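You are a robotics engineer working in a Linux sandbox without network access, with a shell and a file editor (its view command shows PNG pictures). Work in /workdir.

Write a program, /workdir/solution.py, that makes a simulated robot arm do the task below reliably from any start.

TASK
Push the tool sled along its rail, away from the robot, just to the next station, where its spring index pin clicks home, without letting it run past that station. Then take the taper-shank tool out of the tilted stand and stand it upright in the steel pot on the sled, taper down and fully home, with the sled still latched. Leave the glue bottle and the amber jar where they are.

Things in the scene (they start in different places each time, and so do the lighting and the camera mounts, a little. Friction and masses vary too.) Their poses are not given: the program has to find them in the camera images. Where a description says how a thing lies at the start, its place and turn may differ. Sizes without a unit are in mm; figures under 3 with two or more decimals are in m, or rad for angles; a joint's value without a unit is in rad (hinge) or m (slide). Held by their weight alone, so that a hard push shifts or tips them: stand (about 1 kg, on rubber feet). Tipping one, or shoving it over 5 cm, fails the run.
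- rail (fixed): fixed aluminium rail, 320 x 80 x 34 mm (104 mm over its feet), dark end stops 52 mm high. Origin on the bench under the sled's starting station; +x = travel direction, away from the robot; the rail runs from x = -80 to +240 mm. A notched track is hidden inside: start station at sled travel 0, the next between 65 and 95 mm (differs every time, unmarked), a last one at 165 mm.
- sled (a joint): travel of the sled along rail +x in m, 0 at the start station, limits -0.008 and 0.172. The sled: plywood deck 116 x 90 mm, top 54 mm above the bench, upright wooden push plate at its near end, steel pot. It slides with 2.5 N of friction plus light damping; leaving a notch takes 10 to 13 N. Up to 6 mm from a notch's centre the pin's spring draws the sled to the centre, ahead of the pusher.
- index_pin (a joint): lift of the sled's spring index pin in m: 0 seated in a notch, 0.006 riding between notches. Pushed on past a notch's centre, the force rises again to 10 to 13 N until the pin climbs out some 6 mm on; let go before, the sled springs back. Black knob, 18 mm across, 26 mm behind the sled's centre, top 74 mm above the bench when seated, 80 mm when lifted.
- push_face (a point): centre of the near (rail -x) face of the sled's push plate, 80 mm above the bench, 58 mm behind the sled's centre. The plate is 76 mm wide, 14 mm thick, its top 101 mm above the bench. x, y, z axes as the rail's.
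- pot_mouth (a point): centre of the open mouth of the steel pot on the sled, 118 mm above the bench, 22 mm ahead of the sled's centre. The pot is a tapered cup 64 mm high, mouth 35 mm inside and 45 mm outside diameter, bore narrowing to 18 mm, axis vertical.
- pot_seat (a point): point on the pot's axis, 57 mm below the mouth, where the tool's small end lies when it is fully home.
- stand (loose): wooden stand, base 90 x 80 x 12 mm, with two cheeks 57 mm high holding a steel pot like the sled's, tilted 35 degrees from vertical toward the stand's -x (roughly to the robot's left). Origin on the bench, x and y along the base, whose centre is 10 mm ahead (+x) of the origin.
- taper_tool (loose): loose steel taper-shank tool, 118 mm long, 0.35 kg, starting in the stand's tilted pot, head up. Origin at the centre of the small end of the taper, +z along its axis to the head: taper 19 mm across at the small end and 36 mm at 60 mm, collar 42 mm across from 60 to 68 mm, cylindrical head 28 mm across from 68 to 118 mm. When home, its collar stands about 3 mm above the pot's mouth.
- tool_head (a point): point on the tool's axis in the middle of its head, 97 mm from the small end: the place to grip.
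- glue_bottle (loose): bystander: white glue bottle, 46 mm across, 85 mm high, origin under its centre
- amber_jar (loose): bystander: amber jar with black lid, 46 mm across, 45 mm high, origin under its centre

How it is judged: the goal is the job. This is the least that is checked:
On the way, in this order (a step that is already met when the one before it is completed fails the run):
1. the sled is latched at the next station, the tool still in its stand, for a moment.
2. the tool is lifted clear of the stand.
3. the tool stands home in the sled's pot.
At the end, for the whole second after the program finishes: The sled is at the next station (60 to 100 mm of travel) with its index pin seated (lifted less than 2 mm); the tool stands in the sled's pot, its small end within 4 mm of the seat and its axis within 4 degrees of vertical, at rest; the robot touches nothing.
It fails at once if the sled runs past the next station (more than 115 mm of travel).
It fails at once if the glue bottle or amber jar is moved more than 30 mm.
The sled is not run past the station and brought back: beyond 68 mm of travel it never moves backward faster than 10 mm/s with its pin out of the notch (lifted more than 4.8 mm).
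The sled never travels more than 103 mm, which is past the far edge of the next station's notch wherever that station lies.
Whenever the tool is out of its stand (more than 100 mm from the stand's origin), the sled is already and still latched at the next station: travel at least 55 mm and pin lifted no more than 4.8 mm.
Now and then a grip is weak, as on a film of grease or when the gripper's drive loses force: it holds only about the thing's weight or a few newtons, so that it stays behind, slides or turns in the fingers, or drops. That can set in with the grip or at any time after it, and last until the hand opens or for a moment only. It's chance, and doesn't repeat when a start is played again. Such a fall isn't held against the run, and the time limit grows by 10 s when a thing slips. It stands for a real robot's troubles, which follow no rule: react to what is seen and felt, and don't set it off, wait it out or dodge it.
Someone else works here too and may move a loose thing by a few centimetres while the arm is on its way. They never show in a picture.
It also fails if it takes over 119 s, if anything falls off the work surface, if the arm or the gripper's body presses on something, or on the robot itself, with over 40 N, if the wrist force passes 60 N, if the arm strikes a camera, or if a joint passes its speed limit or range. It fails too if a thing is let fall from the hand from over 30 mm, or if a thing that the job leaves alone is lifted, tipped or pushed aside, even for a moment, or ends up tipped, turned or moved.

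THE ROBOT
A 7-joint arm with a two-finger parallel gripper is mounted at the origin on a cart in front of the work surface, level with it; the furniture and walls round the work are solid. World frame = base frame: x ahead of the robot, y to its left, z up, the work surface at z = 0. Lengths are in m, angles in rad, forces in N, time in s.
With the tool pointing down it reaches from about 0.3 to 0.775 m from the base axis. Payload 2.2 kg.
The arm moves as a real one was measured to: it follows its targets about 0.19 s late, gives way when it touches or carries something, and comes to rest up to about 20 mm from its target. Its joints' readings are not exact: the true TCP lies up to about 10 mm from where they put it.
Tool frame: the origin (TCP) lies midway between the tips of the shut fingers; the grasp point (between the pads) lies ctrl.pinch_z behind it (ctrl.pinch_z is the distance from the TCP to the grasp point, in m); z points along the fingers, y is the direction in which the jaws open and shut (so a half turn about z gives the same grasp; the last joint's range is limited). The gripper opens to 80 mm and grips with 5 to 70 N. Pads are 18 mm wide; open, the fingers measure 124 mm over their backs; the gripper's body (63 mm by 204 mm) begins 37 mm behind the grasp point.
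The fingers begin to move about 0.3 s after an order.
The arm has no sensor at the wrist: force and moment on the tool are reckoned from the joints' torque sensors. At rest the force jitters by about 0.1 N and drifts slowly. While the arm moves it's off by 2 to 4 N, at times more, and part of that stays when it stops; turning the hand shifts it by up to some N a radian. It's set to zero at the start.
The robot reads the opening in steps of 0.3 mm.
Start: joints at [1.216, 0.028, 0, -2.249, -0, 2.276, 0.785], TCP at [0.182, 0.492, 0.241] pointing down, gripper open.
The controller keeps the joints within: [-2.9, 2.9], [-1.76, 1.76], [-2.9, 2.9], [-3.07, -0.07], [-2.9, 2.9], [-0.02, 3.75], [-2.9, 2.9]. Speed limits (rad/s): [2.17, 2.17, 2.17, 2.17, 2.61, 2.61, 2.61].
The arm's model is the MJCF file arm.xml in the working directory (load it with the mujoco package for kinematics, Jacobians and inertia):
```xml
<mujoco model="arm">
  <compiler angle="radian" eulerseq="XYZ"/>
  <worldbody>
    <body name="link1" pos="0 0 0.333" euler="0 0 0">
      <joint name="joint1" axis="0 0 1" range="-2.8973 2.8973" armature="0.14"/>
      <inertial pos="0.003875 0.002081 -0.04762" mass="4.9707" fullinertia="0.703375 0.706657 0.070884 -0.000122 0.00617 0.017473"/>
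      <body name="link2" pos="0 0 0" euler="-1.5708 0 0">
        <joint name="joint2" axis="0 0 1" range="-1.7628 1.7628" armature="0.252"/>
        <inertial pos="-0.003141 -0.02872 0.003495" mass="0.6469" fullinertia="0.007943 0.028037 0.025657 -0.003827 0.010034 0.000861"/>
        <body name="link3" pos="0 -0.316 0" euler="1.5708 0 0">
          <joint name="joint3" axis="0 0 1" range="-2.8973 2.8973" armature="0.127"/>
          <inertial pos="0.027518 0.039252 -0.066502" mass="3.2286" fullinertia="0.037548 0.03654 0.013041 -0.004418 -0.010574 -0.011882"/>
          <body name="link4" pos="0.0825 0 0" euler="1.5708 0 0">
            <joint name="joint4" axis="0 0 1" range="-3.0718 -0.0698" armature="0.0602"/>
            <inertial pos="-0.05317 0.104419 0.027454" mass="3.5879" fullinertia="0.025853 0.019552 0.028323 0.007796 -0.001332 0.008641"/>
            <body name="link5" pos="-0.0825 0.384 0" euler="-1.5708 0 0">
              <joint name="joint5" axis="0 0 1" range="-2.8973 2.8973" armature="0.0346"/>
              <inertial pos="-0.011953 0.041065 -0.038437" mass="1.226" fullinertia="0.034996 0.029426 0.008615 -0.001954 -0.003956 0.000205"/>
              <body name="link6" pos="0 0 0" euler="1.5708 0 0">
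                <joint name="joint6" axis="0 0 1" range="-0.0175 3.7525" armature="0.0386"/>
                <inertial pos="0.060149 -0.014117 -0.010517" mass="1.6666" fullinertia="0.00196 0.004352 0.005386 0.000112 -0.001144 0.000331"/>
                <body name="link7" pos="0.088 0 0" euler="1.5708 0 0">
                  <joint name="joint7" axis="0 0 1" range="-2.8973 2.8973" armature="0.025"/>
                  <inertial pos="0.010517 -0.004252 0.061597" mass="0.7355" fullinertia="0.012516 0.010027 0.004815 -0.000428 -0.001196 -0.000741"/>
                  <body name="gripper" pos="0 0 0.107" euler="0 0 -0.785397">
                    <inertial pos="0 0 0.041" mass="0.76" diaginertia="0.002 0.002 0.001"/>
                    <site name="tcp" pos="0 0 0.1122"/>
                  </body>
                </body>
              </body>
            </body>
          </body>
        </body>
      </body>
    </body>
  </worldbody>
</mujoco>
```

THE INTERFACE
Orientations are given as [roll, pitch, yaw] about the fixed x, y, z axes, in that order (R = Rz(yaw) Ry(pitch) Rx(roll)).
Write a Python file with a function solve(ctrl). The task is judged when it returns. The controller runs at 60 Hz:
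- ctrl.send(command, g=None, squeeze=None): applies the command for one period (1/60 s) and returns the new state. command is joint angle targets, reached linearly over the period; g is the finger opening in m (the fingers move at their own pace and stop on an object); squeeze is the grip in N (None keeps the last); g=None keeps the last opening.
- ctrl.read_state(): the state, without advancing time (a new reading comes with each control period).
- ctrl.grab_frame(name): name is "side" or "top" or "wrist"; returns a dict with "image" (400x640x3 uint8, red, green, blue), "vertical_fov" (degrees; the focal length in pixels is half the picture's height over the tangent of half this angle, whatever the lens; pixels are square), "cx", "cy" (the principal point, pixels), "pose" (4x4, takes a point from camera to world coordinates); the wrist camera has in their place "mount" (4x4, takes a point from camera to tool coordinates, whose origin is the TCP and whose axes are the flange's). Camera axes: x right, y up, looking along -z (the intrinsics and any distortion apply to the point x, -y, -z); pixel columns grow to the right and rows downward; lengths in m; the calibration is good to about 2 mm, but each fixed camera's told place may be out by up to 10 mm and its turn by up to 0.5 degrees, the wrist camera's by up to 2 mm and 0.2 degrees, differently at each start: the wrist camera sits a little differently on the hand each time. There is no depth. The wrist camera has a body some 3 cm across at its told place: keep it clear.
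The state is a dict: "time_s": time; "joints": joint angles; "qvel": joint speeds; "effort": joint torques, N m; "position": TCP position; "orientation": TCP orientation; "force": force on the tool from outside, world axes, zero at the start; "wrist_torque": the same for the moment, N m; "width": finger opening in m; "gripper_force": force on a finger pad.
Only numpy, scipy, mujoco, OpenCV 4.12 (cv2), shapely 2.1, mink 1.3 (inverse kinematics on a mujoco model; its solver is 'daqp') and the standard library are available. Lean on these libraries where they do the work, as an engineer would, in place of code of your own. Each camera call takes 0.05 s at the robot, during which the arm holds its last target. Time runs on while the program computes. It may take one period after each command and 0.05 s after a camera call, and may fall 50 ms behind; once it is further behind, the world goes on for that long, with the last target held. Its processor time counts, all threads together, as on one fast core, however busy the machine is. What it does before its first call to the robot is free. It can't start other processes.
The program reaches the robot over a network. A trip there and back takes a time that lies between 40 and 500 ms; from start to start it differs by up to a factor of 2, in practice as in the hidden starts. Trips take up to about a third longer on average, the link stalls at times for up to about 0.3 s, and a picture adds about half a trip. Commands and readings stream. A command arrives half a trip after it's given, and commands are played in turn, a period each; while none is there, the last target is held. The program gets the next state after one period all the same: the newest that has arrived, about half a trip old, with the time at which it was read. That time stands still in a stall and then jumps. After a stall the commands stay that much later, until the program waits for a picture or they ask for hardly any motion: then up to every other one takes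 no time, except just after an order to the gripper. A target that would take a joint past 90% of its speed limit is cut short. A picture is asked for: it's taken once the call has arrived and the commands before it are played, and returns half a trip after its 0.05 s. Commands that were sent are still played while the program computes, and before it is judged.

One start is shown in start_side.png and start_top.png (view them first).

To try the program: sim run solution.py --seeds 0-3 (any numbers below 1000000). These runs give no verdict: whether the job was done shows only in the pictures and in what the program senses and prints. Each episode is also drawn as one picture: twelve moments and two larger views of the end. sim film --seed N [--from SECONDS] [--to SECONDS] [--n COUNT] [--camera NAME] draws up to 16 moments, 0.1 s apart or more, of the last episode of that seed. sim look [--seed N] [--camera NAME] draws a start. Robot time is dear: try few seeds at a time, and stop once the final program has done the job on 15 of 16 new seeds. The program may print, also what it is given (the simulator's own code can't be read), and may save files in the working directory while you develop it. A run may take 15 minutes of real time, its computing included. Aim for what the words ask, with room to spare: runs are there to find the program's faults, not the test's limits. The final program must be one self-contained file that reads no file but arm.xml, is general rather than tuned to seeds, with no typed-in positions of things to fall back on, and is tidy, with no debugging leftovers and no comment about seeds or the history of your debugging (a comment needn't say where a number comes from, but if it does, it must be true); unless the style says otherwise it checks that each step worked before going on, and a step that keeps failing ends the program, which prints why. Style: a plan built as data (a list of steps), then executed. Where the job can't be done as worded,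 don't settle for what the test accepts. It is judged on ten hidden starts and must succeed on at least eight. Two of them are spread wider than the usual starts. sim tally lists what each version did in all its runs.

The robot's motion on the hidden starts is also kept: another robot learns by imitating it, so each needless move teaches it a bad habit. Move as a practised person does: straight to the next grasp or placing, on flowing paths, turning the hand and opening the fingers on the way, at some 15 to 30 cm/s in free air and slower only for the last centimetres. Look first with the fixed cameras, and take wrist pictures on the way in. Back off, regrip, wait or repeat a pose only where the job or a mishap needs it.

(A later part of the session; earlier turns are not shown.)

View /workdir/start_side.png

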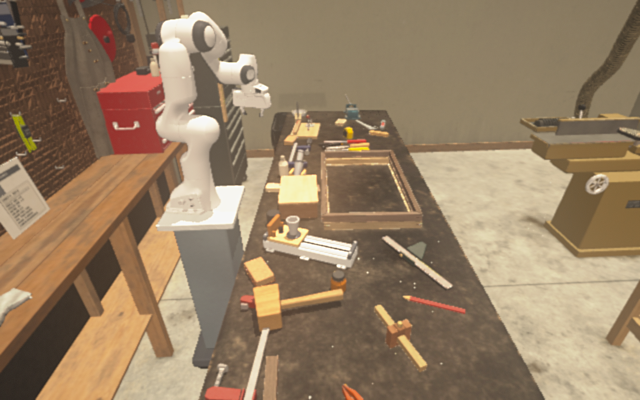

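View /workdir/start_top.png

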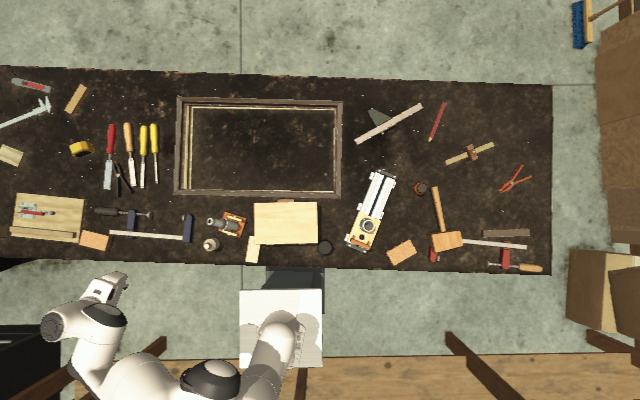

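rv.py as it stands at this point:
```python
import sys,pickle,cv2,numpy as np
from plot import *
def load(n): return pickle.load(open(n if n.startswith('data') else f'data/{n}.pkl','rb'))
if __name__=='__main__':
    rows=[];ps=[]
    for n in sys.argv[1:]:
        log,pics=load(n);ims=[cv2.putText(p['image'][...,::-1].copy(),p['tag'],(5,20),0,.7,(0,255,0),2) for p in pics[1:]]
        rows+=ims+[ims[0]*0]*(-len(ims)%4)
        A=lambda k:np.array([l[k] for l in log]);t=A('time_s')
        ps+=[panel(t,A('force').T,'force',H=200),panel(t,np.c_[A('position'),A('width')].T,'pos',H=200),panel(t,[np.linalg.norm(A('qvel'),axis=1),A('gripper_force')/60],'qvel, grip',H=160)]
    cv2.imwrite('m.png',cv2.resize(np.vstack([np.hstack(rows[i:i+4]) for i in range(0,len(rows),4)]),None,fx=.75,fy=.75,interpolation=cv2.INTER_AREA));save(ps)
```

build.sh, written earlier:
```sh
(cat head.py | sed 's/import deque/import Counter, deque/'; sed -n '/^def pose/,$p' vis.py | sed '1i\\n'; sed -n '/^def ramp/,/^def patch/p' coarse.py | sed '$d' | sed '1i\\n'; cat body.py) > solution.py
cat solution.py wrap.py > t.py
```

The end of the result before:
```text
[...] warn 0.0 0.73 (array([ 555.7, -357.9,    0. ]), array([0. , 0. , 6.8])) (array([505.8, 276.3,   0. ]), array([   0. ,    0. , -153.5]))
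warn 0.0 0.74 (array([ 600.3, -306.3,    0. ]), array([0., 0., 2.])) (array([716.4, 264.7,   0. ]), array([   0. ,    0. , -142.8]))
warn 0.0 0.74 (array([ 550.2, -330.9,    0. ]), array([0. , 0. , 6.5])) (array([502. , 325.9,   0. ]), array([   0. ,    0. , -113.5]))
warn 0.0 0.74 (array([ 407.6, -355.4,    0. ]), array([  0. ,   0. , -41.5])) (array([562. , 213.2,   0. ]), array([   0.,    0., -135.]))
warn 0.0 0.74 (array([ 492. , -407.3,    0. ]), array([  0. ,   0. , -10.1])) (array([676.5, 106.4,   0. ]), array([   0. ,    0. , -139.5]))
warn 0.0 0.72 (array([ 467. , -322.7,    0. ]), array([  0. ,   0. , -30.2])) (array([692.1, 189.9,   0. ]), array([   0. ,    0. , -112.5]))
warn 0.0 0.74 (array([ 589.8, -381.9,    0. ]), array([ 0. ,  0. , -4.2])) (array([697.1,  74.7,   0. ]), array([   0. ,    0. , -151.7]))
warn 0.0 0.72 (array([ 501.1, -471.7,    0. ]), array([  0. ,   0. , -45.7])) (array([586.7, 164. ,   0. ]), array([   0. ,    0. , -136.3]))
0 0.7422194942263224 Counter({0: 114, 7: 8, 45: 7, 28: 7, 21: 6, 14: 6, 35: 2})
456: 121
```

```bash
cd /workdir; sed -n '/^# -* moving/,$p' solution.py
```

```bash
cd /workdir; sh build.sh; sim run t.py --seeds 27,28,39,40 | tee out.txt; cat > sp.py <<'E'
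import sys;from rv import *
ps=[]
for n in sys.argv[1:]:
    log,pics=load(n);A=lambda k:np.array([l[k] for l in log]);h=A('h');t=A('time_s');P=A('position')
    u=np.r_[True,np.diff(t)>0];t=t[u];P=P[u];v=np.linalg.norm(P[3:]-P[:-3],axis=1)/(t[3:]-t[:-3])
    ps.append(np.hstack([panel(t[2:-1],[v*100,A('width')[u][2:-1]*100,np.linalg.norm(A('force')[u],axis=1)[2:-1]],n+' cm/s, width, |F|',W=1100),panel(h[:,1],[h[:,2],h[:,0]/3],'z, x/3 vs y',W=600)]))
save(ps)
E
python sp.py $(grep -o 'r[0-9]\{8,\}' out.txt)
```

View /workdir/m2.png

```text
# ---------------------------------------------------------------- moving

NEAREST_REACH = 0.39


def hand(position, yaw, tilt=0.0):
    """A hand placing (x, y, z, yaw, tilt), with its yaw on the turn that the last joint can reach.

    The jaws open level; tilt leans the hand over toward its camera."""
    middle = heading(position) + np.pi / 4
    return np.r_[position, middle + (yaw - middle + np.pi) % (2 * np.pi) - np.pi, tilt]


def hand_pose(h):
    return pose(h[:3], h[3], h[4], np.pi)


def shifted(h, offset):
    return h + np.r_[offset, 0, 0]


def withdrawn(h, distance):
    """The placing drawn back along the fingers."""
    return shifted(h, -distance * hand_pose(h)[:3, 2])


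def between(start, end, share, height):
    """A placing part of the way from start to end, at the given height and not too near the arm's base."""
    h = start + share * (end - start)
    h[:2] *= max(1.0, NEAREST_REACH / np.linalg.norm(h[:2]))
    h[2] = height
    return h


def skirting(start, end):
    """Placings that lead from start to end: straight, unless that cuts too near the arm's own base."""
    middle = (start + end) / 2
    radius = np.linalg.norm(middle[:2])
    least = min(NEAREST_REACH, np.linalg.norm(start[:2]), np.linalg.norm(end[:2]))
    if radius > least - 0.01:
        return [end]
    middle[:2] *= least / radius
    return skirting(start, middle) + skirting(middle, end)


class Arm:
    """Streams smooth hand paths, aiming the targets ahead of the arm's sag, friction and lag."""

    # The arm as a damped spring with dry friction, fitted to its recorded motion.
    JOINT_STIFFNESS = np.diag([28.0, 8, 20, 26, 50, 30, 10.5])
    JOINT_DAMPING = np.diag([4.0, 2.8, 3.4, 6.3, 5.5, 2.9, 1.0])
    HAND_STIFFNESS = np.diag([480.0, 480, 480, 24, 24, 24])
    HAND_DAMPING = np.diag([58.0, 58, 58, 3.7, 3.7, 3.7])
    FRICTION = np.array([0.3, 0.72, 0.38, 0.66, 0.9, 0.92, 0.52])
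    SAG = 4.2
    TURN_RATE = 1.1
    JOINT_RATE = np.array([0.9, 0.9, 0.9, 0.9, 1.3, 1.3, 1.3])

    def __init__(self, ctrl):
        self.model = mujoco.MjModel.from_xml_path("arm.xml")
        self.config = mink.Configuration(self.model)
        self.reach = mink.FrameTask("tcp", "site", position_cost=1.0, orientation_cost=0.3)
        self.posture = mink.PostureTask(self.model, cost=[0, 0, 0.01, 0, 0, 0, 0])
        self.posture.set_target(np.zeros(7))
        self.limits = [mink.ConfigurationLimit(self.model, min_distance_from_limits=0.06)]
        self.ctrl = ctrl
        self.state = ctrl.read_state()
        self.recent = deque([self.state], maxlen=60)
        self.q = np.array(self.state["joints"])
        _, tilt, yaw = self.state["orientation"]
        self.h = hand(self.state["position"], yaw, tilt)
        self.speed, self.rub, self.ahead = np.zeros((3, 7))
        self.load, self.opening, self.squeeze = 0.0, None, None

    @property
    def tcp(self):
        return pose(self.state["position"], *self.state["orientation"][::-1])

    def solve(self, h, q, rounds=1):
        self.config.update(q)
        self.reach.set_target(mink.SE3.from_matrix(hand_pose(h)))
        for _ in range(rounds):
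            step = mink.solve_ik(self.config, [self.reach, self.posture], 1.0, "daqp", 1e-4, limits=self.limits)
            self.config.integrate_inplace(step, 1.0)
        return self.config.q.copy()

    def rehearse(self, legs):
        """Cut the legs (end, speed) into short pieces; yields each one's end, its speed and the joints' change."""
        start, q = self.h, self.q
        for goal, speed in legs:
            for end in skirting(start, goal):
                count = int(np.abs((end - start) / [0.03, 0.03, 0.03, 0.12, 0.12]).max()) + 2
                for h in np.linspace(start, end, count)[1:]:
                    before, q = q, self.solve(h, q, rounds=2)
                    yield h, speed, q - before
                start = end

    def can_follow(self, placings, elbow=-0.6):
        """Whether the arm gets from here through the placings with its elbow bent and its wrist up."""
        return all(np.abs(self.reach.compute_error(self.config)).max() < 0.004 and np.abs(change).max() < 0.35
                   and self.config.q[3] < elbow and self.config.data.body("link6").xpos[2] > 0.13
                   for _, _, change in self.rehearse([(h, 0.0) for h in placings]))

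    def step(self, h):
        """Send one period's target."""
        speed = (self.solve(h, self.q) - self.q) / DT
        speed /= max(1.0, np.abs(speed / self.JOINT_RATE).max() / 1.3)
        q = self.q + speed * DT
        surge = (speed - self.speed) / DT
        self.h, self.q, self.speed = h, q, speed
        self.rub = np.clip(self.rub + speed * DT / 0.002, -1, 1)
        data, J, inertial = self.config.data, np.zeros((6, 7)), np.zeros(7)
        centre = withdrawn(h, 0.05)[:3]
        mujoco.mj_jac(self.model, data, J[:3], J[3:], centre, self.model.body("gripper").id)
        mujoco.mj_makeM(self.model, data)
        mujoco.mj_mulM(self.model, data, inertial, surge)
        weight = np.r_[(self.SAG + self.load) * UP, np.cross(h[:3] - centre, 1.5 * self.load * UP)]
        viscous = (self.JOINT_DAMPING + J.T @ self.HAND_DAMPING @ J) @ speed
        torque = 0.8 * (inertial + viscous) + self.FRICTION * self.rub + J.T @ weight
        ahead = np.linalg.solve(self.JOINT_STIFFNESS + J.T @ self.HAND_STIFFNESS @ J, torque)
        self.ahead += np.clip(0.4 * (ahead - self.ahead), -0.012, 0.012)
        self.state = self.ctrl.send(q + self.ahead, self.opening, self.squeeze)
        if self.state["time_s"] > self.recent[-1]["time_s"]:
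            self.recent.append(self.state)

    def path(self, legs, blend):
        """Hand placings, one a period, along straight legs (end, speed) with rounded corners and ends."""
        knots, times = [self.h], [0.0]
        for h, speed, change in self.rehearse(legs):
            stride = h - knots[-1]
            times.append(times[-1] + max(np.linalg.norm(stride[:3]) / speed, np.linalg.norm(stride[3:]) / self.TURN_RATE,
                                         np.abs(change / self.JOINT_RATE).max(), 1e-6))
            knots.append(h)
        window = np.hanning(round(blend / DT))
        clock = np.arange(DT - len(window) * DT, times[-1] + len(window) * DT, DT)
        return np.column_stack([np.convolve(np.interp(clock, times, c), window / window.sum(), "valid")
                                for c in np.transpose(knots)])

    def move(self, legs, blend, watch=None):
        """Follow the legs. watch is called every period and, by returning True, brakes the move short."""
        for h in self.path(legs, blend):
            stride = h - self.h
            self.step(h)
            if watch and watch():
                for share in np.linspace(1, 0, 20):
                    self.step(self.h + share * stride)
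                return False
        return True

    def hold(self, seconds, until=None):
        """Keep the target for so long, or until the condition is met, which returns True."""
        for _ in range(round(seconds / DT)):
            self.step(self.h)
            if until and until():
                return True
        return False

    def steady(self, key, seconds, tolerance):
        """Whether a reading has kept still over the last so many seconds."""
        readings = [s[key] for s in self.recent if s["time_s"] >= self.state["time_s"] - seconds]
        return len(readings) > 0.5 * seconds / DT and np.ptp(readings, axis=0).max() < tolerance

    def look_from_top(self):
        frame = self.ctrl.grab_frame("top")
        self.state = self.ctrl.read_state()
        return View(frame, frame["pose"])

    def look_from_wrist(self):
        self.hold(0.3)
        frame = self.ctrl.grab_frame("wrist")
        self.state = self.ctrl.read_state()
        view = View(frame, self.tcp @ frame["mount"])
        view.blockers = [(FINGER, T @ pose((0, self.state["width"] / 2, 0))) for T in turned(self.tcp, (0, 180))]
        return view

    def links(self):
        """Pairs of balls (centre, radius) whose hulls cover the arm."""
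        self.config.update(self.state["joints"])
        names = ("link2", "link3", "link4", "link5", "link7", "gripper")
        balls = [(self.config.data.body(n).xpos.copy(), 0.095) for n in names] + [(apply(self.tcp, -0.06 * UP), 0.12)]
        return list(zip(balls, balls[1:]))


# ---------------------------------------------------------------- the steps

FAST, BRISK, SLOW = 0.28, 0.15, 0.06
WIDE, NARROW = 0.064, 0.046
GRIP = 60.0
BUMP_FORCE = 32.0
MAX_SKEW = np.radians(63)
HOVER = POT_DEPTH + 0.035


class Setback(Exception):
    """A step did not work; kind names the entry of REMEDIES that deals with it."""

    def __init__(self, reason, kind=None):
        super().__init__(reason)
        self.kind = kind


class Job:
    """What is known of the scene, and the steps that act on it."""

    def __init__(self, ctrl):
        self.arm = Arm(ctrl)
        self.pinch = ctrl.pinch_z
        self.sled = self.stand = self.tool = None  # poses in the world
        self.held = None                           # the tool's pose in the hand
        self.in_stand, self.latched = True, False
        self.first_view = self.first_links = self.clutter = self.top_error = None
        self.gripped_at = self.last_seen = None
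        self.ruled_out = []
        self.exit = []

    def go(self, legs, blend=0.6, watch=None):
        """Move along the legs, after those by which the last step asked to be left; back off from a bump."""
        arm, legs, self.exit = self.arm, self.exit + legs, []
        bumps = []

        def guard():
            if min(np.linalg.norm(s["force"]) for s in list(arm.recent)[-3:]) > BUMP_FORCE:
                bumps.append(arm.state["position"])
            return bumps or (watch and watch())

        finished = arm.move(legs, blend, guard)
        if bumps:
            arm.move([(np.r_[bumps[0] + 0.04 * UP, arm.h[3:]], FAST)], 0.3)
            arm.hold(0.8)
            remedy = "off pot" if self.holding() else "lost"
            raise Setback("the hand ran into something", remedy if self.latched else None)
        return finished

    def start(self):
        """Where the next move's own legs begin."""
        return self.exit[-1][0] if self.exit else self.arm.h

    # -- the sled

    def survey(self):
        view = self.first_view = self.arm.look_from_top()
        self.first_links = self.arm.links()
        looks = view.materials()
        self.sled, rail_score = spot(view, looks, RAIL_PATCHES, range(-90, 91, 4))
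        self.stand, stand_score = self.spot_stand(view, looks)
        print(f"top view: rail {rail_score:.2f}, stand {stand_score:.2f}")
        if min(rail_score, stand_score) < 0.5:
            raise Setback("the top camera does not show the rail and the stand", "unseen")

    def spot_stand(self, view, looks):
        """Find the stand anywhere but on the sled, which has much the same colours."""
        sled = view.covered([[(apply(self.sled, np.array([x, 0, 0.07])), 0.06) for x in (-0.04, 0.04)]])
        return spot(view, {m: look * (1 - sled) for m, look in looks.items()}, STAND_PATCHES, range(-180, 1, 6))

    def pusher(self, travel, height=0.074):
        """The placing at which the shut fingers have pushed the sled so far from where it is."""
        return hand(apply(self.sled, np.array([PUSH_FACE - 0.009 + travel, 0, height])), heading(self.sled[:, 0]))

    def sight_sled(self):
        arm = self.arm
        arm.opening, arm.squeeze = 0.0, 30.0
        end = self.pusher(-0.018, 0.155)
        self.go([(between(arm.h, end, 0.5, arm.h[2]), FAST), (end, FAST)], blend=0.7)
        sled, score = search(SLED, turned(self.sled, (-4, 0, 4)), grid(0.045), arm.look_from_wrist(), UPRIGHT_SLACK)
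        print(f"sled fit {score:.2f}")
        if score < 0.4:
            raise Setback("the wrist camera does not show the sled", "unseen")
        self.sled = pose(sled[:3, 3], heading(sled[:, 0]))

    def push(self):
        """Push briskly to just short of the nearest possible station, then feel for the notch."""
        arm, ahead, touch = self.arm, self.sled[:3, 0], self.pusher(0.0)
        trace = []

        def feel():
            # The joints and the two pads both sense the push; their mean is the steadier reading.
            drag = (-arm.state["force"] @ ahead + 2 * arm.state["gripper_force"]) / 2
            trace.append(((arm.state["position"] - touch[:3]) @ ahead, drag))

        target = NEAREST_STATION - 0.002
        self.go([(self.pusher(-0.018), BRISK), (touch, SLOW), (self.pusher(target), 0.045)], blend=0.3, watch=feel)
        # The arm is a spring: a target kept only this far ahead of it cannot force the pin out of a notch.
        lead = 0.0135
        for _ in range(round(20 / DT)):
            travel, drag = np.array(trace).T
            now = travel[-1]
            if now > FARTHEST_STATION + 0.007:
                break
            if arm.steady("position", 0.25, 0.0004):
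                if now > NEAREST_STATION - 0.006:
                    sliding = np.percentile(drag[travel < now - 0.007][-60:], 30)
                    if drag[-6:].mean() > sliding + 2.0:
                        print(f"latched at {1000 * now:.0f} mm")
                        self.exit = [(self.pusher(now - 0.012, 0.082), BRISK), (self.pusher(now - 0.015, 0.17), FAST)]
                        self.sled, self.latched = self.sled @ pose((now, 0, 0)), True
                        return
                lead = min(lead + 0.002 * DT, 0.0175)
            if target - now < lead:
                target += 0.02 * DT
            arm.step(self.pusher(target))
            feel()
        self.go([(self.pusher(trace[-1][0] - 0.015), SLOW)])
        raise Setback("the sled's pin was not felt to drop into a notch")

    # -- taking the tool

    def grasp(self, yaw, tilt):
        return withdrawn(hand(apply(self.tool, GRIP_POINT), yaw, tilt), -self.pinch)

    def skew(self, h):
        """The angle between the hand and the tool that it grips."""
        return np.arccos(np.clip(-hand_pose(h)[:3, 2] @ self.tool[:3, 2], -1, 1))

    def choose_grasp(self):
        """A reachable grasp of the head, as nearly along the tool as the things around it allow."""
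        axis = self.tool[:3, 2]
        yaw, lean = heading(axis), np.arccos(axis[2])
        if self.in_stand:
            options = [self.grasp(yaw, lean - skew) for skew in np.radians([0, 7, 14, 21, 28, 35, 45])]
            leaving = 0.065 * axis
        else:
            tilts = [min(lean, t) for t in np.radians([45, 38, 30, 15, 0])]
            options = [h for t in tilts for h in (self.grasp(yaw + np.pi, -t), self.grasp(yaw, t))]
            options.sort(key=lambda h: max(self.clash(h), 0.002 * (self.skew(h) > MAX_SKEW)))
            leaving = 0.1 * UP
        for h in options:
            if self.arm.can_follow([withdrawn(h, 0.085), h, shifted(h, leaving)], elbow=-0.72):
                return h
        raise Setback("the tool is out of reach")
< truncated lines 330-376 >
...ped_at = grasp
        self.check_grip()

    def regrip(self):
        """Put the tool back where it was, and open and shut the fingers on it."""
        arm = self.arm
        arm.load, self.exit = 0.0, []
        self.go([(self.gripped_at, SLOW)], blend=0.3)
        arm.opening = NARROW
        arm.hold(2.0, until=lambda: arm.state["width"] > HEAD_WIDTH + 0.005)
        arm.opening = 0.0
        self.check_grip()

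    def firm(self):
        return self.arm.state["gripper_force"] > 0.5 * GRIP

    def check_grip(self):
        arm, grasp = self.arm, self.gripped_at
        arm.hold(2.2, until=self.firm)
        self.held = np.linalg.inv(arm.tcp) @ self.tool
        self.last_seen = apply(self.tool, TOOL_MIDDLE)
        if not self.holding() or np.linalg.norm(arm.state["position"] - grasp[:3]) > 0.012:
            raise Setback("the fingers missed the tool's head", "missed")
        if not self.firm():
            raise Setback("the grip is weak", "weak")
        lift = 0.065 * self.tool[:3, 2] if self.in_stand else max(0.21 - grasp[2], 0.1) * UP
        self.exit = [(shifted(grasp, 0.012 * unit(lift)), SLOW), (shifted(grasp, lift), BRISK)]
        if self.skew(grasp) > MAX_SKEW:
            raise Setback("the tool lies too cramped for a grasp that can stand it up", "cramped")

    def bear(self, legs, **options):
        """Move with the tool; stop if it leaves the fingers, or if the grip fades before it is lifted."""
        arm = self.arm
        arm.load = TOOL_WEIGHT

        def trouble():
            if not self.holding():
                return True
            self.last_seen = apply(arm.tcp @ self.held, TOOL_MIDDLE)
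            return not self.firm() and np.linalg.norm((arm.h - self.gripped_at)[:3]) < 0.012

        if self.go(legs, watch=trouble, **options):
            return
        if not self.holding():
            self.tool_gone()
        if np.linalg.norm((arm.h - self.gripped_at)[:3]) < 0.04:
            raise Setback("the grip went weak", "weak")
        raise Setback("the tool shifted in the fingers", "off pot")

    def tool_gone(self):
        if self.in_stand and np.linalg.norm(self.last_seen - apply(self.stand @ STAND_SEAT, TOOL_MIDDLE)) < 0.075:
            raise Setback("the tool stayed behind in its stand", "missed")
        if np.linalg.norm((self.last_seen - (self.sled @ SLED_SEAT)[:3, 3])[:2]) < 0.02:
            raise Setback("the tool slipped out over the pot", "fell at pot")
        raise Setback("the tool slipped out of the fingers", "lost")

    # -- placing the tool

    def placing(self, yaw, height):
        """The placing that holds the tool upright, its small end so high above the pot's seat."""
        axis = self.held[:3, 2]
        h = np.r_[apply(self.sled @ SLED_SEAT, height * UP), yaw, -np.arctan2(axis[0], -axis[2])]
        return shifted(h, -hand_pose(h)[:3, :3] @ self.held[:3, 3])

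    def hovering(self, yaw):
        """Above the pot; a tilted hand stands a little aside, so that its camera sees the pot."""
        h = self.placing(yaw, HOVER)
        return shifted(h, 0.075 * h[4] * np.array([np.cos(yaw), np.sin(yaw), 0]))

    def carry(self):
        start = self.start()
        natural = start[3] + heading(self.sled[:, 3]) - heading(start)
        for turn in np.radians(sorted(range(-180, 181, 30), key=abs)):
            end = self.hovering(natural + turn)
            via = between(start, end, 0.25, max(start[2], end[2]) + 0.005)
            if self.arm.can_follow([start, via, end, self.placing(end[3], 0.0)]):
                self.bear([(via, FAST), (end, FAST)])
                return
        raise Setback("the arm cannot hold the tool upright over the pot")

    def tool_in_hand(self, view):
        """Fit the held tool, which may have slid or turned between the pads."""
        pads = self.arm.tcp @ pose(-self.pinch * UP)
        expected = np.linalg.inv(pads) @ self.arm.tcp @ self.held
        expected[1, 3] = 0
        sideways = [pads @ pose((0, y, 0)) for y in (-0.0016, 0, 0.0016)]
        plane = pads[:3, [0, 2]].T
        firm = search(TOOL, [T @ expected for T in sideways], grid(0.003, 0.001, plane), view, SNUG_SLACK)
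        if firm[1] > 0.85:
            return firm
        turns = [pose(pitch=a) @ expected for a in np.radians(range(-60, 61, 5))]
        slipped = search(TOOL, [T @ t for T in sideways for t in turns], grid(0.03, 0.002, plane), view,
                         SNUG_SLACK, tries=10)
        return slipped if slipped[1] > firm[1] + 0.06 else firm

    def sight_pot(self):
        arm = self.arm
        view = arm.look_from_wrist()
        if not self.holding():
            self.last_seen = apply(arm.tcp @ self.held, TOOL_MIDDLE)
            self.tool_gone()
        tool, tool_score = self.tool_in_hand(view)
        view.blockers.append((TOOL, tool))
        sled, score = search(SLED, [self.sled], grid(0.024), view, UPRIGHT_SLACK)
        print(f"held tool fit {tool_score:.2f}, sled fit {score:.2f}")
        if tool_score > 0.5:
            self.held = np.linalg.inv(arm.tcp) @ tool
        if score > 0.4:
            self.sled = sled
        if tool_score < 0.5 or score < 0.4:
            raise Setback("the wrist camera does not show both the tool and the pot", "off pot")

    def insert(self):
        arm = self.arm
        yaw = arm.h[3]

        def gap():
            return (arm.tcp @ self.held - self.sled @ SLED_SEAT)[2, 3]

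        if not arm.can_follow([self.placing(yaw, HOVER), self.placing(yaw, 0.0)]):
            raise Setback("the tool has turned too far in the fingers for this side of the pot", "off pot")
        self.bear([(self.placing(yaw, POT_DEPTH + 0.018), 0.12), (self.placing(yaw, 0.02), 0.09),
                   (self.placing(yaw, -0.003), 0.04)], blend=0.3)
        arm.load = 0.0
        arm.hold(1.6, until=lambda: gap() < 0.008 and arm.steady("position", 0.1, 0.0004))
        print(f"tool set down {1000 * gap():.0f} mm above the seat")
        if gap() > 0.014 and self.holding():
            self.exit = [(shifted(arm.h, HOVER * UP), BRISK)]
            raise Setback("the tool did not go home", "off pot")

    def release(self):
        """Ease off, open the fingers and draw them clear."""
        arm = self.arm
        arm.opening = WIDE
        self.go([(np.r_[arm.state["position"], arm.h[3:]], SLOW)], blend=0.2)
        if not arm.hold(2.5, until=lambda: arm.state["width"] > HEAD_WIDTH + 0.005):
            raise Setback("the fingers did not open")
        self.go([(withdrawn(arm.h, 0.08), BRISK)], blend=0.45)

    def inspect(self):
        view = self.arm.look_from_wrist()
        fingers = view.blockers
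        view.blockers = fingers + [(TOOL, self.sled @ SLED_SEAT)]
        sled, score = search(SLED, [self.sled], grid(0.012), view, UPRIGHT_SLACK)
        if score > 0.4:
            self.sled = sled
        view.blockers = fingers + [(SLED, self.sled)]
        seat = self.sled @ SLED_SEAT
        tool, score = search(TOOL, [seat, seat @ pose(0.008 * UP)], grid(0.006), view, SNUG_SLACK)
        if score < 0.55:
            raise Setback("the tool is not in the pot", "lost")
        gap = np.linalg.norm((tool - seat)[:3, 3])
        lean = np.degrees(np.arccos(min(tool[2, 2], 1.0)))
        print(f"tool fit {score:.2f}: {1000 * gap:.1f} mm from the seat, leaning {lean:.1f} degrees")
        if gap > 0.005 or lean > 3.5:
            self.tool = tool
            raise Setback("the tool is not fully home", "proud")

    # -- after a mishap

    def let_go(self):
        """Open the fingers and have the next move leave whatever is between them."""
        arm = self.arm
        arm.load, self.exit = 0.0, []
        arm.opening = WIDE if self.in_stand else NARROW
        width = arm.state["width"]
        if 0.015 < width < arm.opening - 0.004:
            arm.hold(1.5, until=lambda: abs(arm.state["width"] - width) > 0.005)
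        if arm.h[2] < 0.16:
            self.exit = [(withdrawn(arm.h, 0.06), BRISK)]

    def rise(self):
        self.go([(shifted(self.start(), max(0.0, 0.22 - self.start()[2]) * UP), BRISK)])

    def press_home(self):
        """Press on the tool's head with the shut fingers."""
        arm = self.arm
        arm.opening = 0.0
        top = hand(apply(self.tool, 0.118 * UP), arm.h[3])
        self.go([(shifted(top, 0.04 * UP), BRISK)])
        arm.hold(2.0, until=lambda: arm.state["width"] < 0.005)
        self.go([(shifted(top, -0.025 * UP), 0.04)], blend=0.3)
        arm.hold(0.3)
        self.go([(shifted(top, 0.05 * UP), BRISK)])

    def stand_aside(self):
        """Park the hand where the arm hides little from the top camera, away from the place of interest."""
        start = self.start()
        interest = self.sled[:3, 3] if self.last_seen is None else self.last_seen
        bearing = np.radians(-65 if heading(interest) > -0.35 else 50)
        end = hand([0.42 * np.cos(bearing), 0.42 * np.sin(bearing), 0.26], bearing + 0.6)
        self.go([(shifted(start, max(0.0, 0.21 - start[2]) * UP), BRISK),
                 (between(start, end, 0.5, 0.26), FAST), (end, FAST)])
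        self.arm.hold(0.3)

    def find_tool(self):
        """Look from the top for the tool: in its stand, or as steel that was not there at first."""
        view = self.arm.look_from_top()
        looks = view.materials()
        changed = ramp(np.abs(view.image - self.first_view.image).max(axis=2), 15, 35)
        # The arm, the sled and the shadows on the bright rail have changed too.
        arm_now = view.covered(self.arm.links())
        pot = [(apply(self.sled @ SLED_SEAT, z * UP), 0.03) for z in (0, POT_DEPTH)]
        rail = [(apply(self.sled, np.array([x, 0, 0.03])), 0.045) for x in (-0.13, 0.13)]
        changed *= (1 - arm_now) * (1 - view.covered(self.first_links + [pot] + self.ruled_out))
        new = np.maximum(looks["steel"], looks["white"]) * changed * (1 - 0.5 * view.covered([rail]))
        lying, score = spot(view, {"new": new, "old": 1 - new}, LYING_PATCHES, range(0, 180, 6))
        stand, stand_score = self.spot_stand(view, looks)
        print(f"top view: tool in stand {stand_score:.2f}, lying {score:.2f}")
        self.in_stand = self.gripped_at is None or stand_score > max(0.76, score)
        if self.in_stand:
            self.stand = stand
            return
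        if score < 0.5:
            self.last_seen = self.arm.h[:3]
            raise Setback("the top camera does not show the tool", "lost")
        tool = view.covered([[(apply(lying, np.array([x, 0, 0.02])), 0.026) for x in (-0.045, 0.045)]])
        clutter = np.where(arm_now + tool > 0, self.first_view.clutter(), view.clutter())
        self.clutter = cv2.morphologyEx(clutter, cv2.MORPH_CLOSE, np.ones((7, 7), np.uint8))
        self.study_tool(lying[:3, 3] + 0.02 * UP, heading(lying[:, 0]), view.eye)

    def study_tool(self, centre, yaw, eye):
        """Find from above which way round the fallen tool lies, and how high on the top camera's line of sight."""
        arm = self.arm
        far = np.linalg.norm(centre[:2]) > 0.68
        end = withdrawn(hand(centre, heading(centre) + (0.0 if far else 0.6), -0.5 if far else 0.0), 0.2)
        arm.opening = NARROW
        self.go([(between(arm.h, end, 0.7, 0.24), FAST), (end, FAST)])
        sight = (eye - centre) / (eye - centre)[2]
        guesses = [pose(centre + rise * sight, yaw + turn, lean) @ pose(-TOOL_MIDDLE)
                   for rise in (0.0, 0.03, 0.06, 0.085) for turn in np.radians([-6, 0, 6, 174, 180, 186])
                   for lean in np.radians([60, 80, 95, 115])]
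        self.tool, score = search(TOOL, guesses, grid(0.033), arm.look_from_wrist(), FREE_SLACK, tries=16)
        print(f"fallen tool fit {score:.2f}")
        self.last_seen = centre
        if score < 0.62:
            self.ruled_out.append([(centre, 0.04)])
            raise Setback("the wrist camera does not show the fallen tool", "lost")
        middle = apply(self.tool, TOOL_MIDDLE)
        self.top_error = centre + (middle[2] - centre[2]) * sight - middle

    def cluttered(self, points):
        """Whether the top camera shows anything but bare bench at the points (n, k, 3)."""
        return sample(self.clutter, self.first_view.project(points * [1, 1, 0] + 0.04 * UP + self.top_error)) > 0.5

    def clash(self, h):
        """How deep the hand's body would dip into the bench or into clutter, all of which is taken as tall."""
        points = apply(hand_pose(h), HAND_BODY)
        return max(0.0, np.max(np.where(self.cluttered(points[None])[0], 0.085, 0.015) - points[:, 2]))

    def lay_down(self):
        """Lay the held tool on an open stretch of bench, where a better grasp has room."""
        arm = self.arm
        places = grid(0.5, 0.01) + MID_REACH
        room = 0.01 * cv2.distanceTransform(np.uint8(~self.cluttered(places)), cv2.DIST_L2, 5)
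        merit = np.minimum(room, 0.14) - 0.05 * np.linalg.norm(places - self.tool[:3, 3], axis=-1)
        merit[np.abs(np.linalg.norm(places, axis=-1) - MID_REACH[0]) > 0.13] = -1
        place = places.reshape(-1, 3)[merit.argmax()]
        axis = self.held[:3, 2]
        yaw = heading(place) + np.radians(100 if axis[0] < 0 else -80)
        down = withdrawn(hand(place + 0.023 * UP, yaw, -np.arctan(axis[2] / axis[0])), -self.pinch)
        self.bear([(shifted(down, 0.14 * UP), FAST), (shifted(down, 0.025 * UP), BRISK),
                   (shifted(down, -0.008 * UP), 0.04)])
        arm.load = 0.0
        arm.hold(1.2)
        if not -0.002 < arm.state["position"][2] - arm.h[2] < 0.03:
            raise Setback("the tool was not felt to rest on the bench")
        self.tool = arm.tcp @ self.held


# ---------------------------------------------------------------- the plan

PLACE = [Job.carry, Job.sight_pot, Job.insert, Job.release, Job.inspect]
FETCH = [Job.sight_tool, Job.grip] + PLACE
PLAN = [Job.survey, Job.sight_sled, Job.push] + FETCH

# After a setback, these steps take the place of the rest of the plan.
REMEDIES = {
    "unseen": [Job.stand_aside] + PLAN,
    "missed": [Job.let_go] + FETCH,
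    "weak": [Job.regrip] + PLACE,
    "lost": [Job.let_go, Job.stand_aside, Job.find_tool] + FETCH,
    "cramped": [Job.lay_down, Job.let_go] + FETCH,
    "off pot": PLACE,
    "fell at pot": [Job.let_go, Job.rise, Job.inspect],
    "proud": [Job.press_home, Job.inspect],
}
MAX_SETBACKS = 3
LAST_RETRY_TIME = 100.0


def solve(ctrl):
    job = Job(ctrl)
    steps, setbacks = deque(PLAN), Counter()
    while steps:
        step = steps.popleft()
        try:
            step(job)
        except Setback as setback:
            print(f"{step.__name__}: {setback}")
            setbacks[setback.kind] += 1
            if (setback.kind is None or setbacks[setback.kind] > MAX_SETBACKS
                    or job.arm.state["time_s"] > LAST_RETRY_TIME):
                print(f"giving up, because {setback}")
                return
            steps = deque(REMEDIES[setback.kind])
    print("done: the sled is latched and the tool is home")
```

```text
seed 27: ran (32.88 s, 0.78 s of it while the program computed)
  peaks (forces smoothed over 0.04 s; joint_speed as a share of its limit): {'wrist_N': 18.4, 'joint_speed': 0.35}
  printed:
    top view: rail 0.92, stand 0.86
    sled fit 0.72
    latched at 95 mm
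    stand fit 0.89, tool fit 0.88, 9 mm from where expected
      [20.9] grip err [-0.8  0.5  1.1] held [ 0.2  0.7 87.3] [ 0.  0. -1.]
    held tool fit 0.93, sled fit 0.87
      [25.8] sight_pot err [ 1.4 -0.3 -0.7] held [ 0.6 -0.6 87. ] [ 0.01  0.02 -1.  ]
    tool set down 5 mm above the seat
    tool fit 0.92: 2.6 mm from the seat, leaning 1.3 degrees
    done: the sled is latched and the tool is home
    data/r16452328043.pkl
seed 28: ran (27.53 s, 0.82 s of it while the program computed)
  peaks (forces smoothed over 0.04 s; joint_speed as a share of its limit): {'wrist_N': 18.21, 'joint_speed': 0.55}
  printed:
    top view: rail 0.86, stand 0.84
    sled fit 0.67
    latched at 65 mm
    stand fit 0.89, tool fit 0.87, 23 mm from where expected
      [16.2] grip err [1.5 1.3 0.6] held [-1.4 -1.4 87.6] [ 0.01  0.   -1.  ]
    held tool fit 0.92, sled fit 0.82
      [20.8] sight_pot err [-0.4 -0.2  1.6] held [-0.2 -2.4 86.9] [ 0.01  0.01 -1.  ]
    tool set down 4 mm above the seat
    tool fit 0.92: 0.6 mm from the seat, leaning 1.2 degrees
    done: the sled is latched and the tool is home
    data/r16446323533.pkl
seed 39: ran (30.64 s, 0.77 s of it while the program computed)
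  peaks (forces smoothed over 0.04 s; joint_speed as a share of its limit): {'wrist_N': 18.53, 'joint_speed': 0.56}
  printed:
    top view: rail 0.94, stand 0.89
    sled fit 0.71
    latched at 82 mm
    stand fit 0.85, tool fit 0.71, 12 mm from where expected
      [18.8] grip err [1.  1.7 1.4] held [-13.2  -0.8  87.6] [ 0.13  0.   -0.99]
    held tool fit 0.94, sled fit 0.92
      [23.6] sight_pot err [-0.7  0.2 -1.5] held [-12.   -1.1  86.1] [ 0.14  0.02 -0.99]
    tool set down 6 mm above the seat
    tool fit 0.88: 2.6 mm from the seat, leaning 1.3 degrees
    done: the sled is latched and the tool is home
    data/r16449029841.pkl
seed 40: ran (30.75 s, 0.81 s of it while the program computed)
  peaks (forces smoothed over 0.04 s; joint_speed as a share of its limit): {'wrist_N': 18.96, 'joint_speed': 0.57}
  printed:
    top view: rail 0.87, stand 0.89
    sled fit 0.71
    latched at 86 mm
    stand fit 0.86, tool fit 0.85, 21 mm from where expected
      [19.1] grip err [ 1.9  0.9 -0.8] held [-25.3  -1.1  83.3] [ 0.24  0.   -0.97]
    held tool fit 0.89, sled fit 0.92
      [23.8] sight_pot err [-0.6  0.3 -0.6] held [-24.3  -2.5  82.6] [ 0.25  0.01 -0.97]
    tool set down 3 mm above the seat
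    tool fit 0.88: 0.6 mm from the seat, leaning 1.2 degrees
    done: the sled is latched and the tool is home
    data/r16451348465.pkl
seed 27 drawn, picture: /workdir/pics/film_35_27.png
seed 28 drawn, picture: /workdir/pics/film_35_28.png
seed 39 drawn, picture: /workdir/pics/film_35_39.png
seed 40 drawn, picture: /workdir/pics/film_35_40.png
4 run
```

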